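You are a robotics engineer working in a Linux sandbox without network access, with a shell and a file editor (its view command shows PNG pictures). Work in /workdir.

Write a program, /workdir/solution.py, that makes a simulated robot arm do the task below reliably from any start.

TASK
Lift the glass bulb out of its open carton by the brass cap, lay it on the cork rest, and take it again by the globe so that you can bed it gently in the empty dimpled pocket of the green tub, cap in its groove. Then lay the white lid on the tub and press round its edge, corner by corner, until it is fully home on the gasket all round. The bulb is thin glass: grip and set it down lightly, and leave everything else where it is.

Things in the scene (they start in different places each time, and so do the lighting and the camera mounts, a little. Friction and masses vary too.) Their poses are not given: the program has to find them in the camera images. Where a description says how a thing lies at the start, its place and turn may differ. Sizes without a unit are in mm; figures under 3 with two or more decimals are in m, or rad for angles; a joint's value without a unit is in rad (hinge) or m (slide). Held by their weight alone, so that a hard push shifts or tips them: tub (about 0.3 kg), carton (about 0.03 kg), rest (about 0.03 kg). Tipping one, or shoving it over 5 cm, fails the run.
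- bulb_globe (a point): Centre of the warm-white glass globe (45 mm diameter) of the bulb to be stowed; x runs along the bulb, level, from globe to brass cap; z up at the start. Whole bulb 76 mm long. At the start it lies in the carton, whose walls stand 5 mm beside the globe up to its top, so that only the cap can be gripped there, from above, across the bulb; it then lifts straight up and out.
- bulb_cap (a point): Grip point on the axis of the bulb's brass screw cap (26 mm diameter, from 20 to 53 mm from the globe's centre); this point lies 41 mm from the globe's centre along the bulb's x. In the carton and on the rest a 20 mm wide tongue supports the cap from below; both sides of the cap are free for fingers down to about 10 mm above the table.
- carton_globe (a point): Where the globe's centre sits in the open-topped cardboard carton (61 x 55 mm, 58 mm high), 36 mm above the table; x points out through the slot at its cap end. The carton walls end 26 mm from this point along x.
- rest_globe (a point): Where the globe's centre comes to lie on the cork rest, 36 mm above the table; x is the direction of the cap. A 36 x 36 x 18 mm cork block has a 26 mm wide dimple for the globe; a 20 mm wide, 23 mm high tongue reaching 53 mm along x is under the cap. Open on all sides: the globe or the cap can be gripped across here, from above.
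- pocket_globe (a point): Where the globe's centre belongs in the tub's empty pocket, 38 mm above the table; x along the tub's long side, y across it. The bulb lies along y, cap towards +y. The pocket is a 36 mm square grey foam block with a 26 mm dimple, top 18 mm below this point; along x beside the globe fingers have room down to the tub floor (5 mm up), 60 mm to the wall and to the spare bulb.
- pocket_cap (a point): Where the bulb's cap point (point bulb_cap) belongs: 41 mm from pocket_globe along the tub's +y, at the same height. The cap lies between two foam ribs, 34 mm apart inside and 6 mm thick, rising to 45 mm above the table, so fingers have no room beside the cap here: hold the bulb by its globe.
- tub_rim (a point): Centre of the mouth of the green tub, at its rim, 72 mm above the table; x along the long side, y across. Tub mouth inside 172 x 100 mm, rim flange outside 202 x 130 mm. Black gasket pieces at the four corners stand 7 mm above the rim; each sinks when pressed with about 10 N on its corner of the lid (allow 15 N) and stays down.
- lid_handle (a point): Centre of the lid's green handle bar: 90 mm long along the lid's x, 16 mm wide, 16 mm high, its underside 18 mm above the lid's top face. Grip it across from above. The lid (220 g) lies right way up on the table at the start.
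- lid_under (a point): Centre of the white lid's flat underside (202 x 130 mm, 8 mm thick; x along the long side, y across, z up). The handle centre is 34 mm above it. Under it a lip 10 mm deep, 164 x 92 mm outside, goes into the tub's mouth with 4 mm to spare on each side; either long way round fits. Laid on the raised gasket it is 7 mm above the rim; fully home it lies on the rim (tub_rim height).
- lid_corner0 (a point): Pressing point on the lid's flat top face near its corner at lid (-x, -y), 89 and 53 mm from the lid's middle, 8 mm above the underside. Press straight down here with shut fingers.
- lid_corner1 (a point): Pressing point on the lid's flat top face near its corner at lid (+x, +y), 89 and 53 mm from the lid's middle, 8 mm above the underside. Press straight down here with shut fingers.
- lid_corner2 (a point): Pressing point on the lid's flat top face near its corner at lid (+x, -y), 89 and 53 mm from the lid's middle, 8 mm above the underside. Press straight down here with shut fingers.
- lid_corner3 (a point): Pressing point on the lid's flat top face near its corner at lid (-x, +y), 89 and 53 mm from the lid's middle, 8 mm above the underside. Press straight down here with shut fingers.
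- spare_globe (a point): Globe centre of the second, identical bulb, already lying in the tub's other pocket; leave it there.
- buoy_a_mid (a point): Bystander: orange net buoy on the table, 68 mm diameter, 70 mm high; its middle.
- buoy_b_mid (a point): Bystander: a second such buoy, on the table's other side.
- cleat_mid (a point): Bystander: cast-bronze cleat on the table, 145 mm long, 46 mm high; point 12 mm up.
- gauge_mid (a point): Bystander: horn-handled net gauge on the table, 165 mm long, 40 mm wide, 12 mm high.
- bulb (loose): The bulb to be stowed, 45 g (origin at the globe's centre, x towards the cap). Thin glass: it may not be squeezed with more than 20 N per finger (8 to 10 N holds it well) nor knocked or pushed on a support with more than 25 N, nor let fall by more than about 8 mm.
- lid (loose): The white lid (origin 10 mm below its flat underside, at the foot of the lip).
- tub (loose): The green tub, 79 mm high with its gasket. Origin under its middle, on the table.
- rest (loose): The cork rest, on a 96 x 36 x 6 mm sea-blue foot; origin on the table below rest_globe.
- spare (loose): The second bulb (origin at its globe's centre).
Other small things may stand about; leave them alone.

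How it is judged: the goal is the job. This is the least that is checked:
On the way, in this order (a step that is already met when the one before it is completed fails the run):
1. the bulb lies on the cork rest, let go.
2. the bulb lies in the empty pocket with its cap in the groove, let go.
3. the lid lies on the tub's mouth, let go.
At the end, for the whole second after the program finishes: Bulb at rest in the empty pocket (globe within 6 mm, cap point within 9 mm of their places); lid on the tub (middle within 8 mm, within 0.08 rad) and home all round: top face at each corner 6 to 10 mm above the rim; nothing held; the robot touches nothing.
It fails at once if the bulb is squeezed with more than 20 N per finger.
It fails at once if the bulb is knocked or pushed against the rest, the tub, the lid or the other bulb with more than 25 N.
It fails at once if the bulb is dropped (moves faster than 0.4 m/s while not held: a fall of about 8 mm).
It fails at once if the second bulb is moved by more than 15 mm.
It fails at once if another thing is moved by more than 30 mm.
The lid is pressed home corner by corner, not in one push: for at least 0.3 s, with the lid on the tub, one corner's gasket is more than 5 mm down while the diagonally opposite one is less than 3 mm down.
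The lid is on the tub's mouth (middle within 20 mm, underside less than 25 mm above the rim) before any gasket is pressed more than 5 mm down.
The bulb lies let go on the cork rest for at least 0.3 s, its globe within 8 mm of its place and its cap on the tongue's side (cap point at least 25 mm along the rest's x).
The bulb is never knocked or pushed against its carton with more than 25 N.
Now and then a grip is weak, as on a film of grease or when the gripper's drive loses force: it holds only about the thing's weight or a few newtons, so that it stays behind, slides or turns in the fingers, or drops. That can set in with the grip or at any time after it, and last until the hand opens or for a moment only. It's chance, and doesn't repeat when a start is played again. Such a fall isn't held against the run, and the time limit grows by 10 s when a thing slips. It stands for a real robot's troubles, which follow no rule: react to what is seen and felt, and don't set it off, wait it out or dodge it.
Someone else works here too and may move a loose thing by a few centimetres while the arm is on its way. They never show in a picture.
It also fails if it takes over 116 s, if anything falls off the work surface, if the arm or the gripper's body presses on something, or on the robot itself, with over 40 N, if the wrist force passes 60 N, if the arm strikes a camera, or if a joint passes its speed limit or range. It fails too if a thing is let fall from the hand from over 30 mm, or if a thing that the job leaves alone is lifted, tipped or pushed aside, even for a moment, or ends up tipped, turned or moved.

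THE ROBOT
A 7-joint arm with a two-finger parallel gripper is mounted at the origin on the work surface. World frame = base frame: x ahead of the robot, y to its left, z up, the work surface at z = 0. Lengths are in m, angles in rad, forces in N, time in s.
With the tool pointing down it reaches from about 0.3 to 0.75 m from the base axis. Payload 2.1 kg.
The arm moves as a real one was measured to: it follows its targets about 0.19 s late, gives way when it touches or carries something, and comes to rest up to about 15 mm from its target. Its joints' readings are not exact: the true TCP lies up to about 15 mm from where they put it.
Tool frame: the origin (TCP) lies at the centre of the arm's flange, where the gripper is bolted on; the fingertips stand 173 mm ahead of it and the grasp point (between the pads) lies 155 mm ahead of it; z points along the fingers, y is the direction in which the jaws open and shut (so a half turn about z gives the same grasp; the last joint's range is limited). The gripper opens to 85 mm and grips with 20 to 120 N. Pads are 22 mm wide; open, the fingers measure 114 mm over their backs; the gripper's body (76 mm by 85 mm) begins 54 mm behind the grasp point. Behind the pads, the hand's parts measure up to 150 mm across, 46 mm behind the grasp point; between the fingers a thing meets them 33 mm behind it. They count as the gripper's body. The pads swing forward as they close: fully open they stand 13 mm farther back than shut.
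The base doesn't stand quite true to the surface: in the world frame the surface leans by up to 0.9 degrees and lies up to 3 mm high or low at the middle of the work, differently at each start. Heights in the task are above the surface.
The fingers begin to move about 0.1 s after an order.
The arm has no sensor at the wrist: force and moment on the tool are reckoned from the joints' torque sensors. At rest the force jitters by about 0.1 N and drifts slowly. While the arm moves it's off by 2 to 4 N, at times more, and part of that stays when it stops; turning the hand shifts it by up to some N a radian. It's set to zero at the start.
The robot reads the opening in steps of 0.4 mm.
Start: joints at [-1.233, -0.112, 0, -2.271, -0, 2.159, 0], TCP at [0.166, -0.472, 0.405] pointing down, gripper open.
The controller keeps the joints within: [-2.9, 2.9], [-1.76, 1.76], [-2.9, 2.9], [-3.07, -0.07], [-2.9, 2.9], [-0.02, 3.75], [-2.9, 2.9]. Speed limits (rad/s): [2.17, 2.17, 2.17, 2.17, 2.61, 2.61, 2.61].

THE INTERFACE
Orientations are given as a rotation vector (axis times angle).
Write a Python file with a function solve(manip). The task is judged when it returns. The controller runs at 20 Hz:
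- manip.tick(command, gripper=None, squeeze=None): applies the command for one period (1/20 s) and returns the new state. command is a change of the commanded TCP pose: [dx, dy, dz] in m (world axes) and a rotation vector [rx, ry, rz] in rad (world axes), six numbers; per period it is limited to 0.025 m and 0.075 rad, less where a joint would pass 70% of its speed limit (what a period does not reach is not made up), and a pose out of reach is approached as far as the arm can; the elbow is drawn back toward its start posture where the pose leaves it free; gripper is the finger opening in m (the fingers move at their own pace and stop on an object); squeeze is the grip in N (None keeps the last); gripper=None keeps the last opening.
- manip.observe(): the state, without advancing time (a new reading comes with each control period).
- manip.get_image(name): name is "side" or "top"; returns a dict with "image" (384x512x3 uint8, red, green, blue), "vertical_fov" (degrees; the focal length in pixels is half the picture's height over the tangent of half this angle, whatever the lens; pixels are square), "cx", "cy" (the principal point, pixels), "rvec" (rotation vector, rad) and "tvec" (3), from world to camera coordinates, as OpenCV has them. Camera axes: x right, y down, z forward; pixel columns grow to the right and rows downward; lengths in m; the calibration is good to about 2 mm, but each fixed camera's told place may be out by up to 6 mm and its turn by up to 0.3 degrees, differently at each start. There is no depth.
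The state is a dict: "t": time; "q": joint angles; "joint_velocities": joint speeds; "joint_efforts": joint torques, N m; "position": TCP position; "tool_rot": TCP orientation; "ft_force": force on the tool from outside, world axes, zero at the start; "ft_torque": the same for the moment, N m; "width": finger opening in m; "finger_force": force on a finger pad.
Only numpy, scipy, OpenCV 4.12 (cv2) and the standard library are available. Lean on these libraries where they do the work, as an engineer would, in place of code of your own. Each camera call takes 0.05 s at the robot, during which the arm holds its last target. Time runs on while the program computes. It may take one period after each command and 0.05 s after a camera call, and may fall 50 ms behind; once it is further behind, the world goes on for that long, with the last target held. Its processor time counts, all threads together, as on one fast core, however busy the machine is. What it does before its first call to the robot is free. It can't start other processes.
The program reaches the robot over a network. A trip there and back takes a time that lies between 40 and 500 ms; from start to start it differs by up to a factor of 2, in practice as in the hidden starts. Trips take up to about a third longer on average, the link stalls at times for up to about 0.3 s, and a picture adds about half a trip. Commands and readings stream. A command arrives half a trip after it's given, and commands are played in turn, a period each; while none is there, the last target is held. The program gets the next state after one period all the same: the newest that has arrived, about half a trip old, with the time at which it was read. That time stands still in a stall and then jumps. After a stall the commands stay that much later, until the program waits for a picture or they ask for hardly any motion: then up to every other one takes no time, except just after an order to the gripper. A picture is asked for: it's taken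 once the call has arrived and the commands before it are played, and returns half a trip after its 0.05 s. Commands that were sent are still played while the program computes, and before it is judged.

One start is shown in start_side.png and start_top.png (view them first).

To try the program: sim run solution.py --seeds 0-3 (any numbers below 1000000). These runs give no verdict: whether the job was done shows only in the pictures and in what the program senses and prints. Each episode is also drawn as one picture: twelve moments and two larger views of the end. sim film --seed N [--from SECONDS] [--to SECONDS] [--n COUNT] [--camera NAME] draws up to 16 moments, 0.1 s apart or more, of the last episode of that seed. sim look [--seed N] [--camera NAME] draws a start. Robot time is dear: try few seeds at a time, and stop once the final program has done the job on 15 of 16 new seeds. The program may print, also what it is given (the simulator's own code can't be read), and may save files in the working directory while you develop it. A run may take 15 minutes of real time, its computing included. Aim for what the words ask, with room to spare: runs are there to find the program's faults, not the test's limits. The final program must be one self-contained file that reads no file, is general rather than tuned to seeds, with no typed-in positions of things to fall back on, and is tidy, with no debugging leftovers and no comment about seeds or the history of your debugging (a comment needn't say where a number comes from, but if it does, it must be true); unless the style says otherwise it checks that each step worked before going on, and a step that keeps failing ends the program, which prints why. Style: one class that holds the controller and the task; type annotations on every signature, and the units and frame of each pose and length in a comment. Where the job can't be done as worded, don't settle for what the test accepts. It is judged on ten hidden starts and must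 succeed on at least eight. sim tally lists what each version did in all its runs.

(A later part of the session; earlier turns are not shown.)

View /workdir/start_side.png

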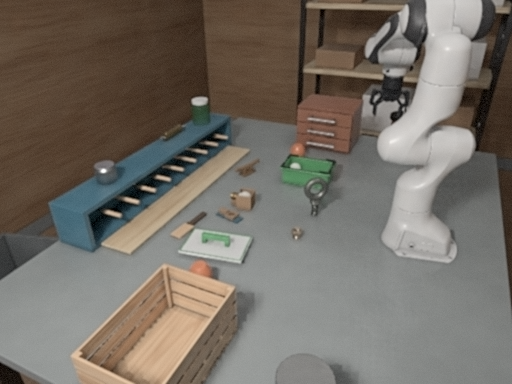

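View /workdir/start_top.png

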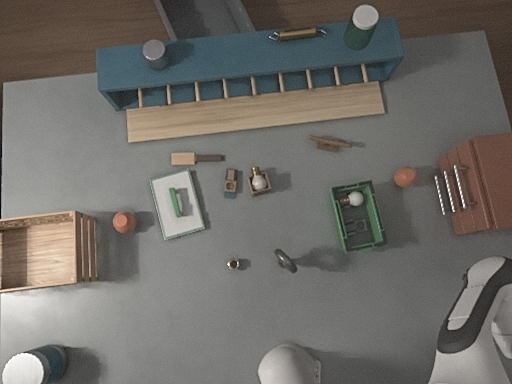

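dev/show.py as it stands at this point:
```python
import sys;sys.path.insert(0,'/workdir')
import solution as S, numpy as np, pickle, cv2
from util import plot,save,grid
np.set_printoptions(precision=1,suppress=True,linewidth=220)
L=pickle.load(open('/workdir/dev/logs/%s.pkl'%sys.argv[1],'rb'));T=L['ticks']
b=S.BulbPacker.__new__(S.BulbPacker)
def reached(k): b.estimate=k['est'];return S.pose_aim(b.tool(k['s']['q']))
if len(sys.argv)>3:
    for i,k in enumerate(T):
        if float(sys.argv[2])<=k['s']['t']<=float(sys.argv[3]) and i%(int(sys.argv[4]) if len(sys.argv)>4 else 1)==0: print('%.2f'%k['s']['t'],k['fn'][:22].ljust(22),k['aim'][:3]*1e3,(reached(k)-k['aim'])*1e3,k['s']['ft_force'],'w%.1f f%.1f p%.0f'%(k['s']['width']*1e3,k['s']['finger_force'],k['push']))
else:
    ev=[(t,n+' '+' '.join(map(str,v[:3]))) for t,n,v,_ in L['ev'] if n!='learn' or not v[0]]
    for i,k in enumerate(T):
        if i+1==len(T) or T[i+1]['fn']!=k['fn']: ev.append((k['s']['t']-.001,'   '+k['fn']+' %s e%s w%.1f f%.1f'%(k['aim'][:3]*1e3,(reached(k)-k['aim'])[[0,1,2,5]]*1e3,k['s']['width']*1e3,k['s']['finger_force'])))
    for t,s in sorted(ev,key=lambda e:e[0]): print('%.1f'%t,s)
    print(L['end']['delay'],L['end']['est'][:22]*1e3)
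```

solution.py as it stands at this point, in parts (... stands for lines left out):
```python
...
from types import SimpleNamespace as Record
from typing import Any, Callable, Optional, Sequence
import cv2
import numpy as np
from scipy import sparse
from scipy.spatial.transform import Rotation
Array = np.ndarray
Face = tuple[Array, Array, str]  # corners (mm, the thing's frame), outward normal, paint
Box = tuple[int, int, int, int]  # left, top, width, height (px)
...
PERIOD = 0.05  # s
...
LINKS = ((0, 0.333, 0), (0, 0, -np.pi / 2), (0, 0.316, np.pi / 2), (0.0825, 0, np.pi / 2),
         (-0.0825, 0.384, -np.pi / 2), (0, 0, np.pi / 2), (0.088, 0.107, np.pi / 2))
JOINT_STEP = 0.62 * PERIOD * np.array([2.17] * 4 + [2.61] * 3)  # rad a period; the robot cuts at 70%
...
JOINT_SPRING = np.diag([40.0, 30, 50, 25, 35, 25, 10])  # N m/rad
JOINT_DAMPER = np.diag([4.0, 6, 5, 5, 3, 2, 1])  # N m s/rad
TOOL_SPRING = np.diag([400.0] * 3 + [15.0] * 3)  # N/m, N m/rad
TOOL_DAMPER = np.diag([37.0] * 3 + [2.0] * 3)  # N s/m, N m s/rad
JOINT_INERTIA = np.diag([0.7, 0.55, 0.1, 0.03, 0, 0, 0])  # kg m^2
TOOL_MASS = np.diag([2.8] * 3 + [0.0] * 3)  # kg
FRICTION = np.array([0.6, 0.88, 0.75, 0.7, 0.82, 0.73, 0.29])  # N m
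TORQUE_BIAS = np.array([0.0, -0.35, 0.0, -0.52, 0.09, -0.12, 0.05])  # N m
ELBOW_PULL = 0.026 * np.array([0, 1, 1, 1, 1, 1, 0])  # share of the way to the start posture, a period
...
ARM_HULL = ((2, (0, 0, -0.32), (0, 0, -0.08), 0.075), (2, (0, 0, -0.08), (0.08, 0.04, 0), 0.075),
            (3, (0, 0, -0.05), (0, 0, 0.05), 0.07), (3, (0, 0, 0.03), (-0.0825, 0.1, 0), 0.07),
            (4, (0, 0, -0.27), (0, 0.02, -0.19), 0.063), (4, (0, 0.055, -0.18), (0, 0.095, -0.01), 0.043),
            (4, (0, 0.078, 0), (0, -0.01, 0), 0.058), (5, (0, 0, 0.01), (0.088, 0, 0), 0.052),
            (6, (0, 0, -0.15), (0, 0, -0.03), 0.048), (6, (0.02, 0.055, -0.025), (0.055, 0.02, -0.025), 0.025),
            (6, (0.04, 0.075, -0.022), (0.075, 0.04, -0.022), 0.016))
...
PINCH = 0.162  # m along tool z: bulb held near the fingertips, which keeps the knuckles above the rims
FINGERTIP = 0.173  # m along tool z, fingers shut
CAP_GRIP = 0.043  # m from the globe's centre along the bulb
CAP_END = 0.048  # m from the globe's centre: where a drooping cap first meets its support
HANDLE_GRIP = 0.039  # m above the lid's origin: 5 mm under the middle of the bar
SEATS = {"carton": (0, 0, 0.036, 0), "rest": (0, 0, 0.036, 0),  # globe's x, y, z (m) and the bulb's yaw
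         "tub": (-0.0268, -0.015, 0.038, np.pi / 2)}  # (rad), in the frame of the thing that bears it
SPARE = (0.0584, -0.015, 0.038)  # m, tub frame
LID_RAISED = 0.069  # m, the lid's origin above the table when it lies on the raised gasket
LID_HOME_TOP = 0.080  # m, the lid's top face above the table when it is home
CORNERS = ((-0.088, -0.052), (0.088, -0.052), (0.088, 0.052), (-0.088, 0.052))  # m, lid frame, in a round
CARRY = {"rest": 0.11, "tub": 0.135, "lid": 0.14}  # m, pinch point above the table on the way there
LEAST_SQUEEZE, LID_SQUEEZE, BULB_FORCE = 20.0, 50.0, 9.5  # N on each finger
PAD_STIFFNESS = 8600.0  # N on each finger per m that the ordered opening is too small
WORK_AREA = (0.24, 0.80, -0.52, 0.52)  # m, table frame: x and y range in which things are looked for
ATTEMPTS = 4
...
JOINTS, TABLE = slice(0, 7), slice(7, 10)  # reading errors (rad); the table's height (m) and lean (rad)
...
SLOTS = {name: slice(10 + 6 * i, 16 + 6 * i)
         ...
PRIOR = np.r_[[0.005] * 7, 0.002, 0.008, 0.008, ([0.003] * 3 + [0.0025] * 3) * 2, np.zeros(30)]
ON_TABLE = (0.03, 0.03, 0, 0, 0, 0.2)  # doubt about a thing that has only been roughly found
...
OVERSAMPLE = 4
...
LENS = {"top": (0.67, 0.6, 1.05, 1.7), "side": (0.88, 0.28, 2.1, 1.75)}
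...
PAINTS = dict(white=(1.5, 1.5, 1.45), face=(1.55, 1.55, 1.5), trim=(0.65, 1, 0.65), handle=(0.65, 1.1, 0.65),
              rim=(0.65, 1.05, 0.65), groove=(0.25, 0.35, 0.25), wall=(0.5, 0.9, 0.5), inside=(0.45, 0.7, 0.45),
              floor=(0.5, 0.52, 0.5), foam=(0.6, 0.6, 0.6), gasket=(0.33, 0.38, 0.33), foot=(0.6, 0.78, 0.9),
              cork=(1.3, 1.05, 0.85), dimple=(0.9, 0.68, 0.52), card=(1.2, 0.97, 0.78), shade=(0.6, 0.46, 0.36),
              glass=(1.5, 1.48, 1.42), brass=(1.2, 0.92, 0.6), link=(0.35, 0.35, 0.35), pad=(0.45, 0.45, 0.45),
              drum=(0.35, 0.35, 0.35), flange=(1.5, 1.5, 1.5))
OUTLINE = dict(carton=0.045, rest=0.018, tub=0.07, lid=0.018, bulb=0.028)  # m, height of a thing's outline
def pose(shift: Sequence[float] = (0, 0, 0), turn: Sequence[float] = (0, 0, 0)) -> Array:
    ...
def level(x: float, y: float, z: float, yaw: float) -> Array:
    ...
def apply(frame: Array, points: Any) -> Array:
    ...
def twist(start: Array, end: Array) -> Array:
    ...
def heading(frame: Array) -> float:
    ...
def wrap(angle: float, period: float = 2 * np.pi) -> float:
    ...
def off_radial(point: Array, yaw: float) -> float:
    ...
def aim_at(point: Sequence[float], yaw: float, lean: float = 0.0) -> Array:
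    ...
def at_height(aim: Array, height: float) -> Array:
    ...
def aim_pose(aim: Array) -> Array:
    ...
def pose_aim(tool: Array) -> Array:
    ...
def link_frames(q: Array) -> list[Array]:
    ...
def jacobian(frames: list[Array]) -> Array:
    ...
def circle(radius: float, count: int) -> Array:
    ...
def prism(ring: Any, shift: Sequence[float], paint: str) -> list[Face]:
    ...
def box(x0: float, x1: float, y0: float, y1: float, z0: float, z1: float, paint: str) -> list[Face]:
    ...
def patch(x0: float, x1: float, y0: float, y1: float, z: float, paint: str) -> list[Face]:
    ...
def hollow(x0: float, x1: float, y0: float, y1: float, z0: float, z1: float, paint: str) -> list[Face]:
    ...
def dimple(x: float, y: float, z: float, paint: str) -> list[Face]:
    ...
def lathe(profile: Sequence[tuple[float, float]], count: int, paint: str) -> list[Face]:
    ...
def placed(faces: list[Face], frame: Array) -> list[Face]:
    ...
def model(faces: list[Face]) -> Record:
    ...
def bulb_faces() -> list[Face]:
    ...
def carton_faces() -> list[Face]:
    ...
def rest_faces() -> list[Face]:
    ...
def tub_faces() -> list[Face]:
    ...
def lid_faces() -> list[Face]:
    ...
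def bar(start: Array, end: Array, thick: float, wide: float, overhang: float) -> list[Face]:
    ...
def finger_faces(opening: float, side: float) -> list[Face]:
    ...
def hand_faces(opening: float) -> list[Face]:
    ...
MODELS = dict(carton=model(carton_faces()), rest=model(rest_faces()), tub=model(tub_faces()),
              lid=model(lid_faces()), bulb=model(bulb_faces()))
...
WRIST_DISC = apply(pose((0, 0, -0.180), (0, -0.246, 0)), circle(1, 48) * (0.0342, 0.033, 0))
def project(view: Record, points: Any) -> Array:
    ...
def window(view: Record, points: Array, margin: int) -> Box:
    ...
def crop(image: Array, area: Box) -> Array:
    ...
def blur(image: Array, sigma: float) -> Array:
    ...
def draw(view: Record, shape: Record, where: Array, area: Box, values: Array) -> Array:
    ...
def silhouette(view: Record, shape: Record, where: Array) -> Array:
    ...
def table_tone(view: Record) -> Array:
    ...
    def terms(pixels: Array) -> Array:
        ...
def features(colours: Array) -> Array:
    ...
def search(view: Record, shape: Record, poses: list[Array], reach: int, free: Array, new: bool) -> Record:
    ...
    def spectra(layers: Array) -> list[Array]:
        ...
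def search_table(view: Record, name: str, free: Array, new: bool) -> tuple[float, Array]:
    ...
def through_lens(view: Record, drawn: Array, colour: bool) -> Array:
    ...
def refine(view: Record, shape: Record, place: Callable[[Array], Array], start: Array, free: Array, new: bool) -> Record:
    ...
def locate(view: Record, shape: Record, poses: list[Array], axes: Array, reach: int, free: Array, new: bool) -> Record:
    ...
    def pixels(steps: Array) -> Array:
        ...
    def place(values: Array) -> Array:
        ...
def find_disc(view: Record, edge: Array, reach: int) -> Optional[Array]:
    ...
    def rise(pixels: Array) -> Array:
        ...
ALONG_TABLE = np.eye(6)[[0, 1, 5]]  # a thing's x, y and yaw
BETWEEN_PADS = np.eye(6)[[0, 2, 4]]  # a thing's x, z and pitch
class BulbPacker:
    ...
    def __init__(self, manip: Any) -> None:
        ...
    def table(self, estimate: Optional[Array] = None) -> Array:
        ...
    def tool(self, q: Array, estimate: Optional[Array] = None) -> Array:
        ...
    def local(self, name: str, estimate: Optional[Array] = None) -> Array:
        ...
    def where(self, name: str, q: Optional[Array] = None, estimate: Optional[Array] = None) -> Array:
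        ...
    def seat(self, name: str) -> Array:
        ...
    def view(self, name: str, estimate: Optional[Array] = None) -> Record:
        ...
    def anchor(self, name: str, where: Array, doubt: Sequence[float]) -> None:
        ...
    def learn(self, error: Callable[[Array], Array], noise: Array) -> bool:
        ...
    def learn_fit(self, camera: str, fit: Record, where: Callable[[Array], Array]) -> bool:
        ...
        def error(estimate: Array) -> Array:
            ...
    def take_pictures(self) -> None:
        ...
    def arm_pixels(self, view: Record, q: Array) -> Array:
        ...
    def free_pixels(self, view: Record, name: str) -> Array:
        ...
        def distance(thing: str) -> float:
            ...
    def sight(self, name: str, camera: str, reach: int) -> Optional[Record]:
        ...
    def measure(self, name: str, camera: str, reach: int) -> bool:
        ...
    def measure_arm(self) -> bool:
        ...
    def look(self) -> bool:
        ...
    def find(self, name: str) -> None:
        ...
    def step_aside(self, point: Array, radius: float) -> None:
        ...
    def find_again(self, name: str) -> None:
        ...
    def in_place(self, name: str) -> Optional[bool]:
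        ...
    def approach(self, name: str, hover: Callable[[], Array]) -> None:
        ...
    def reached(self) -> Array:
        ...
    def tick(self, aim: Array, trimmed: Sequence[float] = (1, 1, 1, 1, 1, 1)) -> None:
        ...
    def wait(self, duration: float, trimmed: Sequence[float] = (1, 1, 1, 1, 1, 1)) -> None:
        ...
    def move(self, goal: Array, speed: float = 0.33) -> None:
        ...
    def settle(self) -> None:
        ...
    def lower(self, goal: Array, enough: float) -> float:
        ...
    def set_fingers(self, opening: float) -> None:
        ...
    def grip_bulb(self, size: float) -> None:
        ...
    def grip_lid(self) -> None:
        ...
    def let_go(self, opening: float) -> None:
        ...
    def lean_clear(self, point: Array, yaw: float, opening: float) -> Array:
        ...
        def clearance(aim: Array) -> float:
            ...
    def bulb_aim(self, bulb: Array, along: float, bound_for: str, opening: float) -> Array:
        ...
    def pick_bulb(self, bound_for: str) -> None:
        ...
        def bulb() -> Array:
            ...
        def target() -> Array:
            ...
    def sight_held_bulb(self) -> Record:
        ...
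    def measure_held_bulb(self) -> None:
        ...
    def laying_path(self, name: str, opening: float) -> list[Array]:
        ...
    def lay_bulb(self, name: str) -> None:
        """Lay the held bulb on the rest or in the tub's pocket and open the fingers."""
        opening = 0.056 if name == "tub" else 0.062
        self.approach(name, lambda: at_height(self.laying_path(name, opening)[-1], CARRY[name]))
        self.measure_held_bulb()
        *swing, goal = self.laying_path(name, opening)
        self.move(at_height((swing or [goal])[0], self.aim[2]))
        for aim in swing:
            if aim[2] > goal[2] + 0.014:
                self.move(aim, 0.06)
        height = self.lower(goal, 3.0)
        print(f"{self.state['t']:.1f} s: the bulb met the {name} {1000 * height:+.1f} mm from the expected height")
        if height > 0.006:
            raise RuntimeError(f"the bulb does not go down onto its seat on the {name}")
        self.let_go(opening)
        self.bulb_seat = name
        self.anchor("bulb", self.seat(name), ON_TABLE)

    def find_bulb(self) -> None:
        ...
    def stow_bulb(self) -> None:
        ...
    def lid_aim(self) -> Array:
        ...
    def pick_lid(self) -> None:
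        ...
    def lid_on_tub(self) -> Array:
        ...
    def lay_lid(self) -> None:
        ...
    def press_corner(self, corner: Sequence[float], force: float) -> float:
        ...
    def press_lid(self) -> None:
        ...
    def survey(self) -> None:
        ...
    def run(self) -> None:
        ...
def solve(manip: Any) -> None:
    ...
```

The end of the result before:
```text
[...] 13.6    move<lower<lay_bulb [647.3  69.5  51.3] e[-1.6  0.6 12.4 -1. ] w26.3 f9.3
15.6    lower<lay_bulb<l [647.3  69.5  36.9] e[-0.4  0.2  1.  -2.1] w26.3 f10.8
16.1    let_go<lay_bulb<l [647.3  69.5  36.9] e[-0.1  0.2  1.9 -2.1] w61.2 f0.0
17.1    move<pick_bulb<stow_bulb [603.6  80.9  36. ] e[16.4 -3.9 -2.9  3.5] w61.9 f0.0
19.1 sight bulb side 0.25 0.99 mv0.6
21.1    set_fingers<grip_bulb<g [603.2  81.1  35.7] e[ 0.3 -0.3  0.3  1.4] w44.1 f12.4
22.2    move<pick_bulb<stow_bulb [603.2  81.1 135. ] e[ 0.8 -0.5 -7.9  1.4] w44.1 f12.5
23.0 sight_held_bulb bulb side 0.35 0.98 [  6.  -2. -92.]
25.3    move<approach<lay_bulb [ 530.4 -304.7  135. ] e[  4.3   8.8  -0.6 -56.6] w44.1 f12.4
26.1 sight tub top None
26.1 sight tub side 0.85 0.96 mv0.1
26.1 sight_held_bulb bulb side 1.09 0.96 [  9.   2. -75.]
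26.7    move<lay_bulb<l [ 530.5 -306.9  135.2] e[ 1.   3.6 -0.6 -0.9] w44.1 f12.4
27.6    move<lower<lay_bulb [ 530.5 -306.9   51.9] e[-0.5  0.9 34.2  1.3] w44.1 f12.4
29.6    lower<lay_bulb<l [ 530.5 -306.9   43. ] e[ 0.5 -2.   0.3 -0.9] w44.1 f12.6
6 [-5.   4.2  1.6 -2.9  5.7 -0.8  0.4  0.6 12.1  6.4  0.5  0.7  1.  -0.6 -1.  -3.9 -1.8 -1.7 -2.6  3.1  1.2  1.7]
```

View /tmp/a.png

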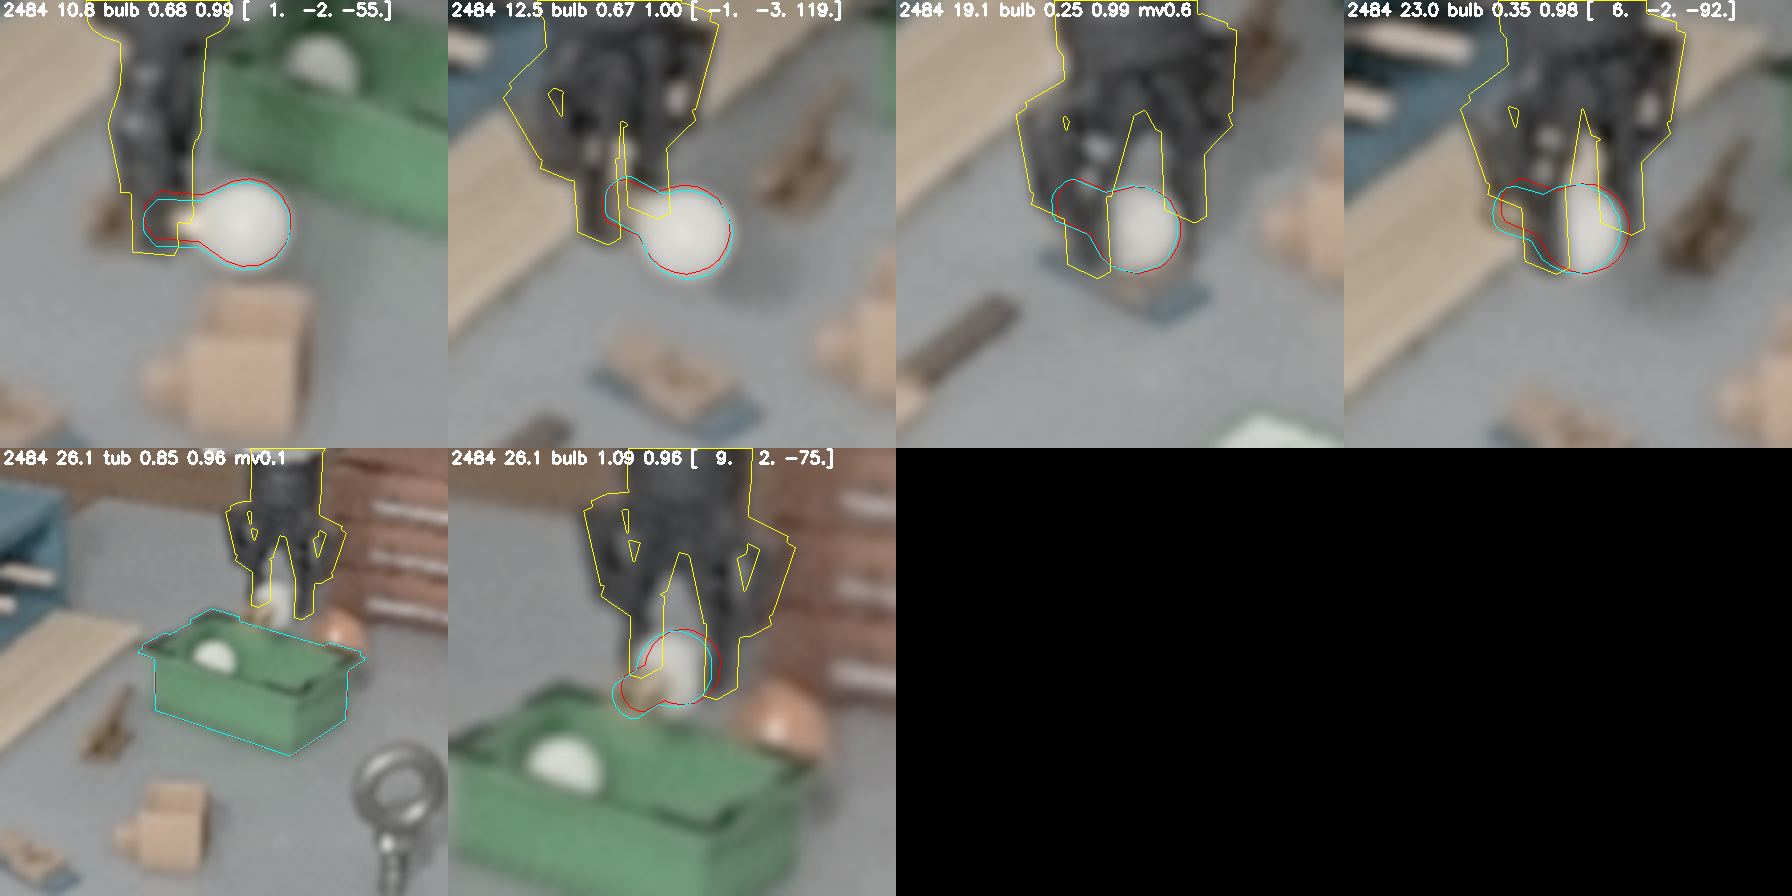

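```bash
cd /workdir; sed 's/if height > 0.006:/if height > 0.016:/' solution.py | cat - dev/hooks.py > dev/traced.py; cat >> dev/traced.py <<'E'
np.set_printoptions(precision=1,suppress=True)
def rel(A,B):
    d=np.linalg.solve(A,B);return np.r_[d[:3,3],heading(d)]*1e3
_l=BulbPacker.lay_bulb
def l(s,n):
    if n=='tub':
        for y in (0.,1.2):
            s.move(aim_at((.52,s.aim[1],.14),y+np.arctan2(s.aim[1],.52)*0)); s.look(); f=s.sight_held_bulb(); print('inhand',rel(s.where('bulb'),f.pose))
    _l(s,n); a=s.aim.copy()
    s.move(at_height(a,.14),.2); s.look(); s.step_aside(s.where(n)[:3,3],.1)
    for c in('top','side'):
        f=s.sight('bulb',c,3); print(n,c,'bulb',f and rel(s.seat(n),f.pose))
    if n=='rest': s.move(at_height(a,.14)); s.look()
BulbPacker.lay_bulb=l
_p=BulbPacker.press_lid
def p(s):
    s.step_aside(s.where('tub')[:3,3],.13)
    s.anchor('lid',s.where('tub')@level(0,0,LID_RAISED,0),ON_TABLE);s.anchors.pop('bulb');t=s.anchors.pop('tub')
    for c in('top','side'):
        f=s.sight('lid',c,3); print(c,'lid',f and rel(s.where('lid'),f.pose))
    s.anchors['tub']=t;s.move(aim_at((*t[:2,3],.16),heading(t)));_p(s)
BulbPacker.press_lid=p
E
sim run dev/traced.py --seeds 0; cd dev;  python3 show.py 2484 | grep -v "settle\|wait\|move<"; python3 pic.py 2484 bulb,lid 17 200
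```

View /tmp/a.png

```text
seed 0: ran (56.99 s, 2.64 s of it while the program computed)
  peaks (forces smoothed over 0.04 s; joint_speed as a share of its limit): {'wrist_N': 4.15, 'joint_speed': 0.56}
  printed:
    14.6 s: the bulb met the rest +0.6 mm from the expected height
    rest top bulb [  0.9   1.2   0.  -49.7]
    rest side bulb [  3.7  -1.6   0.  128.5]
    inhand [ 6.2 -0.  -1.8 -0. ]
    inhand [ 3.  -0.  -1.6 -0. ]
    37.7 s: the bulb met the tub +3.2 mm from the expected height
    tub top bulb [ 1.3 -0.3  0.   9.7]
    tub side bulb [ -2.2  -2.7   0.  272. ]
    Traceback (most recent call last):
      File "/workdir/dev/traced.py", line 1168, in solve
        try: b.run()
             ~~~~~^^
      File "/workdir/dev/traced.py", line 1137, in run
        self.lay_lid()
        ~~~~~~~~~~~~^^
      File "/workdir/dev/traced.py", line 1089, in lay_lid
        raise RuntimeError("the lid cannot be made out in the hand")
    RuntimeError: the lid cannot be made out in the hand
    
    log 2484
seed 0 drawn, picture: /workdir/pics/film_25_0.png
1 run
0.5 sight tub top 0.86 0.94 mv3.4
0.5 sight lid top 0.73 0.95 mv2.5
0.5 sight carton top 0.53 0.88 mv0.5
0.5 sight rest top 0.51 0.85 mv0.7
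0.5 sight tub side 0.86 0.96 mv2.5
0.5 sight lid side 0.77 0.95 mv2.5
0.5 sight carton side 0.74 0.94 mv0.3
0.5 sight rest side 0.69 0.98 mv0.5
6.0 sight carton top None
6.0 sight carton side 0.75 0.95 mv0.3
8.9    set_fingers<grip_bulb<pick_bulb [552.8  10.3  36. ] e[ 1.4 -0.4  0.4 -2.5] w26.3 f9.5
11.5 sight rest top None
11.5 sight rest side 0.64 0.98 mv0.4
11.5 sight_held_bulb bulb side 0.68 1.00 [ -2.  -2. 101.]
14.6    lower<lay_bulb<l [647.7  69.6  37. ] e[-0.5  0.   1.  -1.7] w26.3 f10.8
15.1    let_go<lay_bulb<l [647.7  69.6  37. ] e[-0.3  0.1  1.7 -1.6] w61.2 f0.0
19.2 sight bulb top 0.46 0.95 mv0.5
19.2 sight bulb side 0.32 0.98 mv1.1
26.4    set_fingers<grip_bulb<pick_bulb [603.6  80.9  36. ] e[ 1.3 -0.2  1.2 -1.3] w44.1 f12.3
29.1 sight_held_bulb bulb side 0.29 0.97 [ 6. -2. -1.]
31.7 sight_held_bulb bulb side 0.73 0.98 [  3.  -2. -10.]
34.4 sight tub top None
34.4 sight tub side 0.85 0.96 mv0.1
34.4 sight_held_bulb bulb side 0.97 0.96 [  7.   2. -63.]
37.7    lower<lay_bulb<l [ 530.5 -306.    40.7] e[ 0.  -3.8  0.6 -0.6] w44.1 f12.5
38.1    let_go<lay_bulb<l [ 530.5 -306.    40.7] e[-0.  -0.9  1.9  1.2] w55.2 f0.0
42.0 sight bulb top 0.30 0.97 mv0.6
42.0 sight bulb side -1.17 0.86 mv1.7
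46.9 sight lid top 0.17 0.97 mv0.0
49.1    set_fingers<grip_lid<pick_lid [436.7 283.6  39. ] e[2.5 0.6 0.3 2. ] w15.0 f49.3
54.7 sight tub top 0.54 0.95 mv0.6
54.7 sight lid top -1.32 -13.62 mv10.5
54.7 sight lid side -3.16 -0.94 mv6.4
6 [-2.6  4.2  1.1 -3.1  9.7 -4.8 -0.1 -0.6 12.8  5.8 -1.4  0.6  1.  -0.8  0.4 -4.8 -2.5 -0.4 -3.   3.2  1.7  3.3]
```

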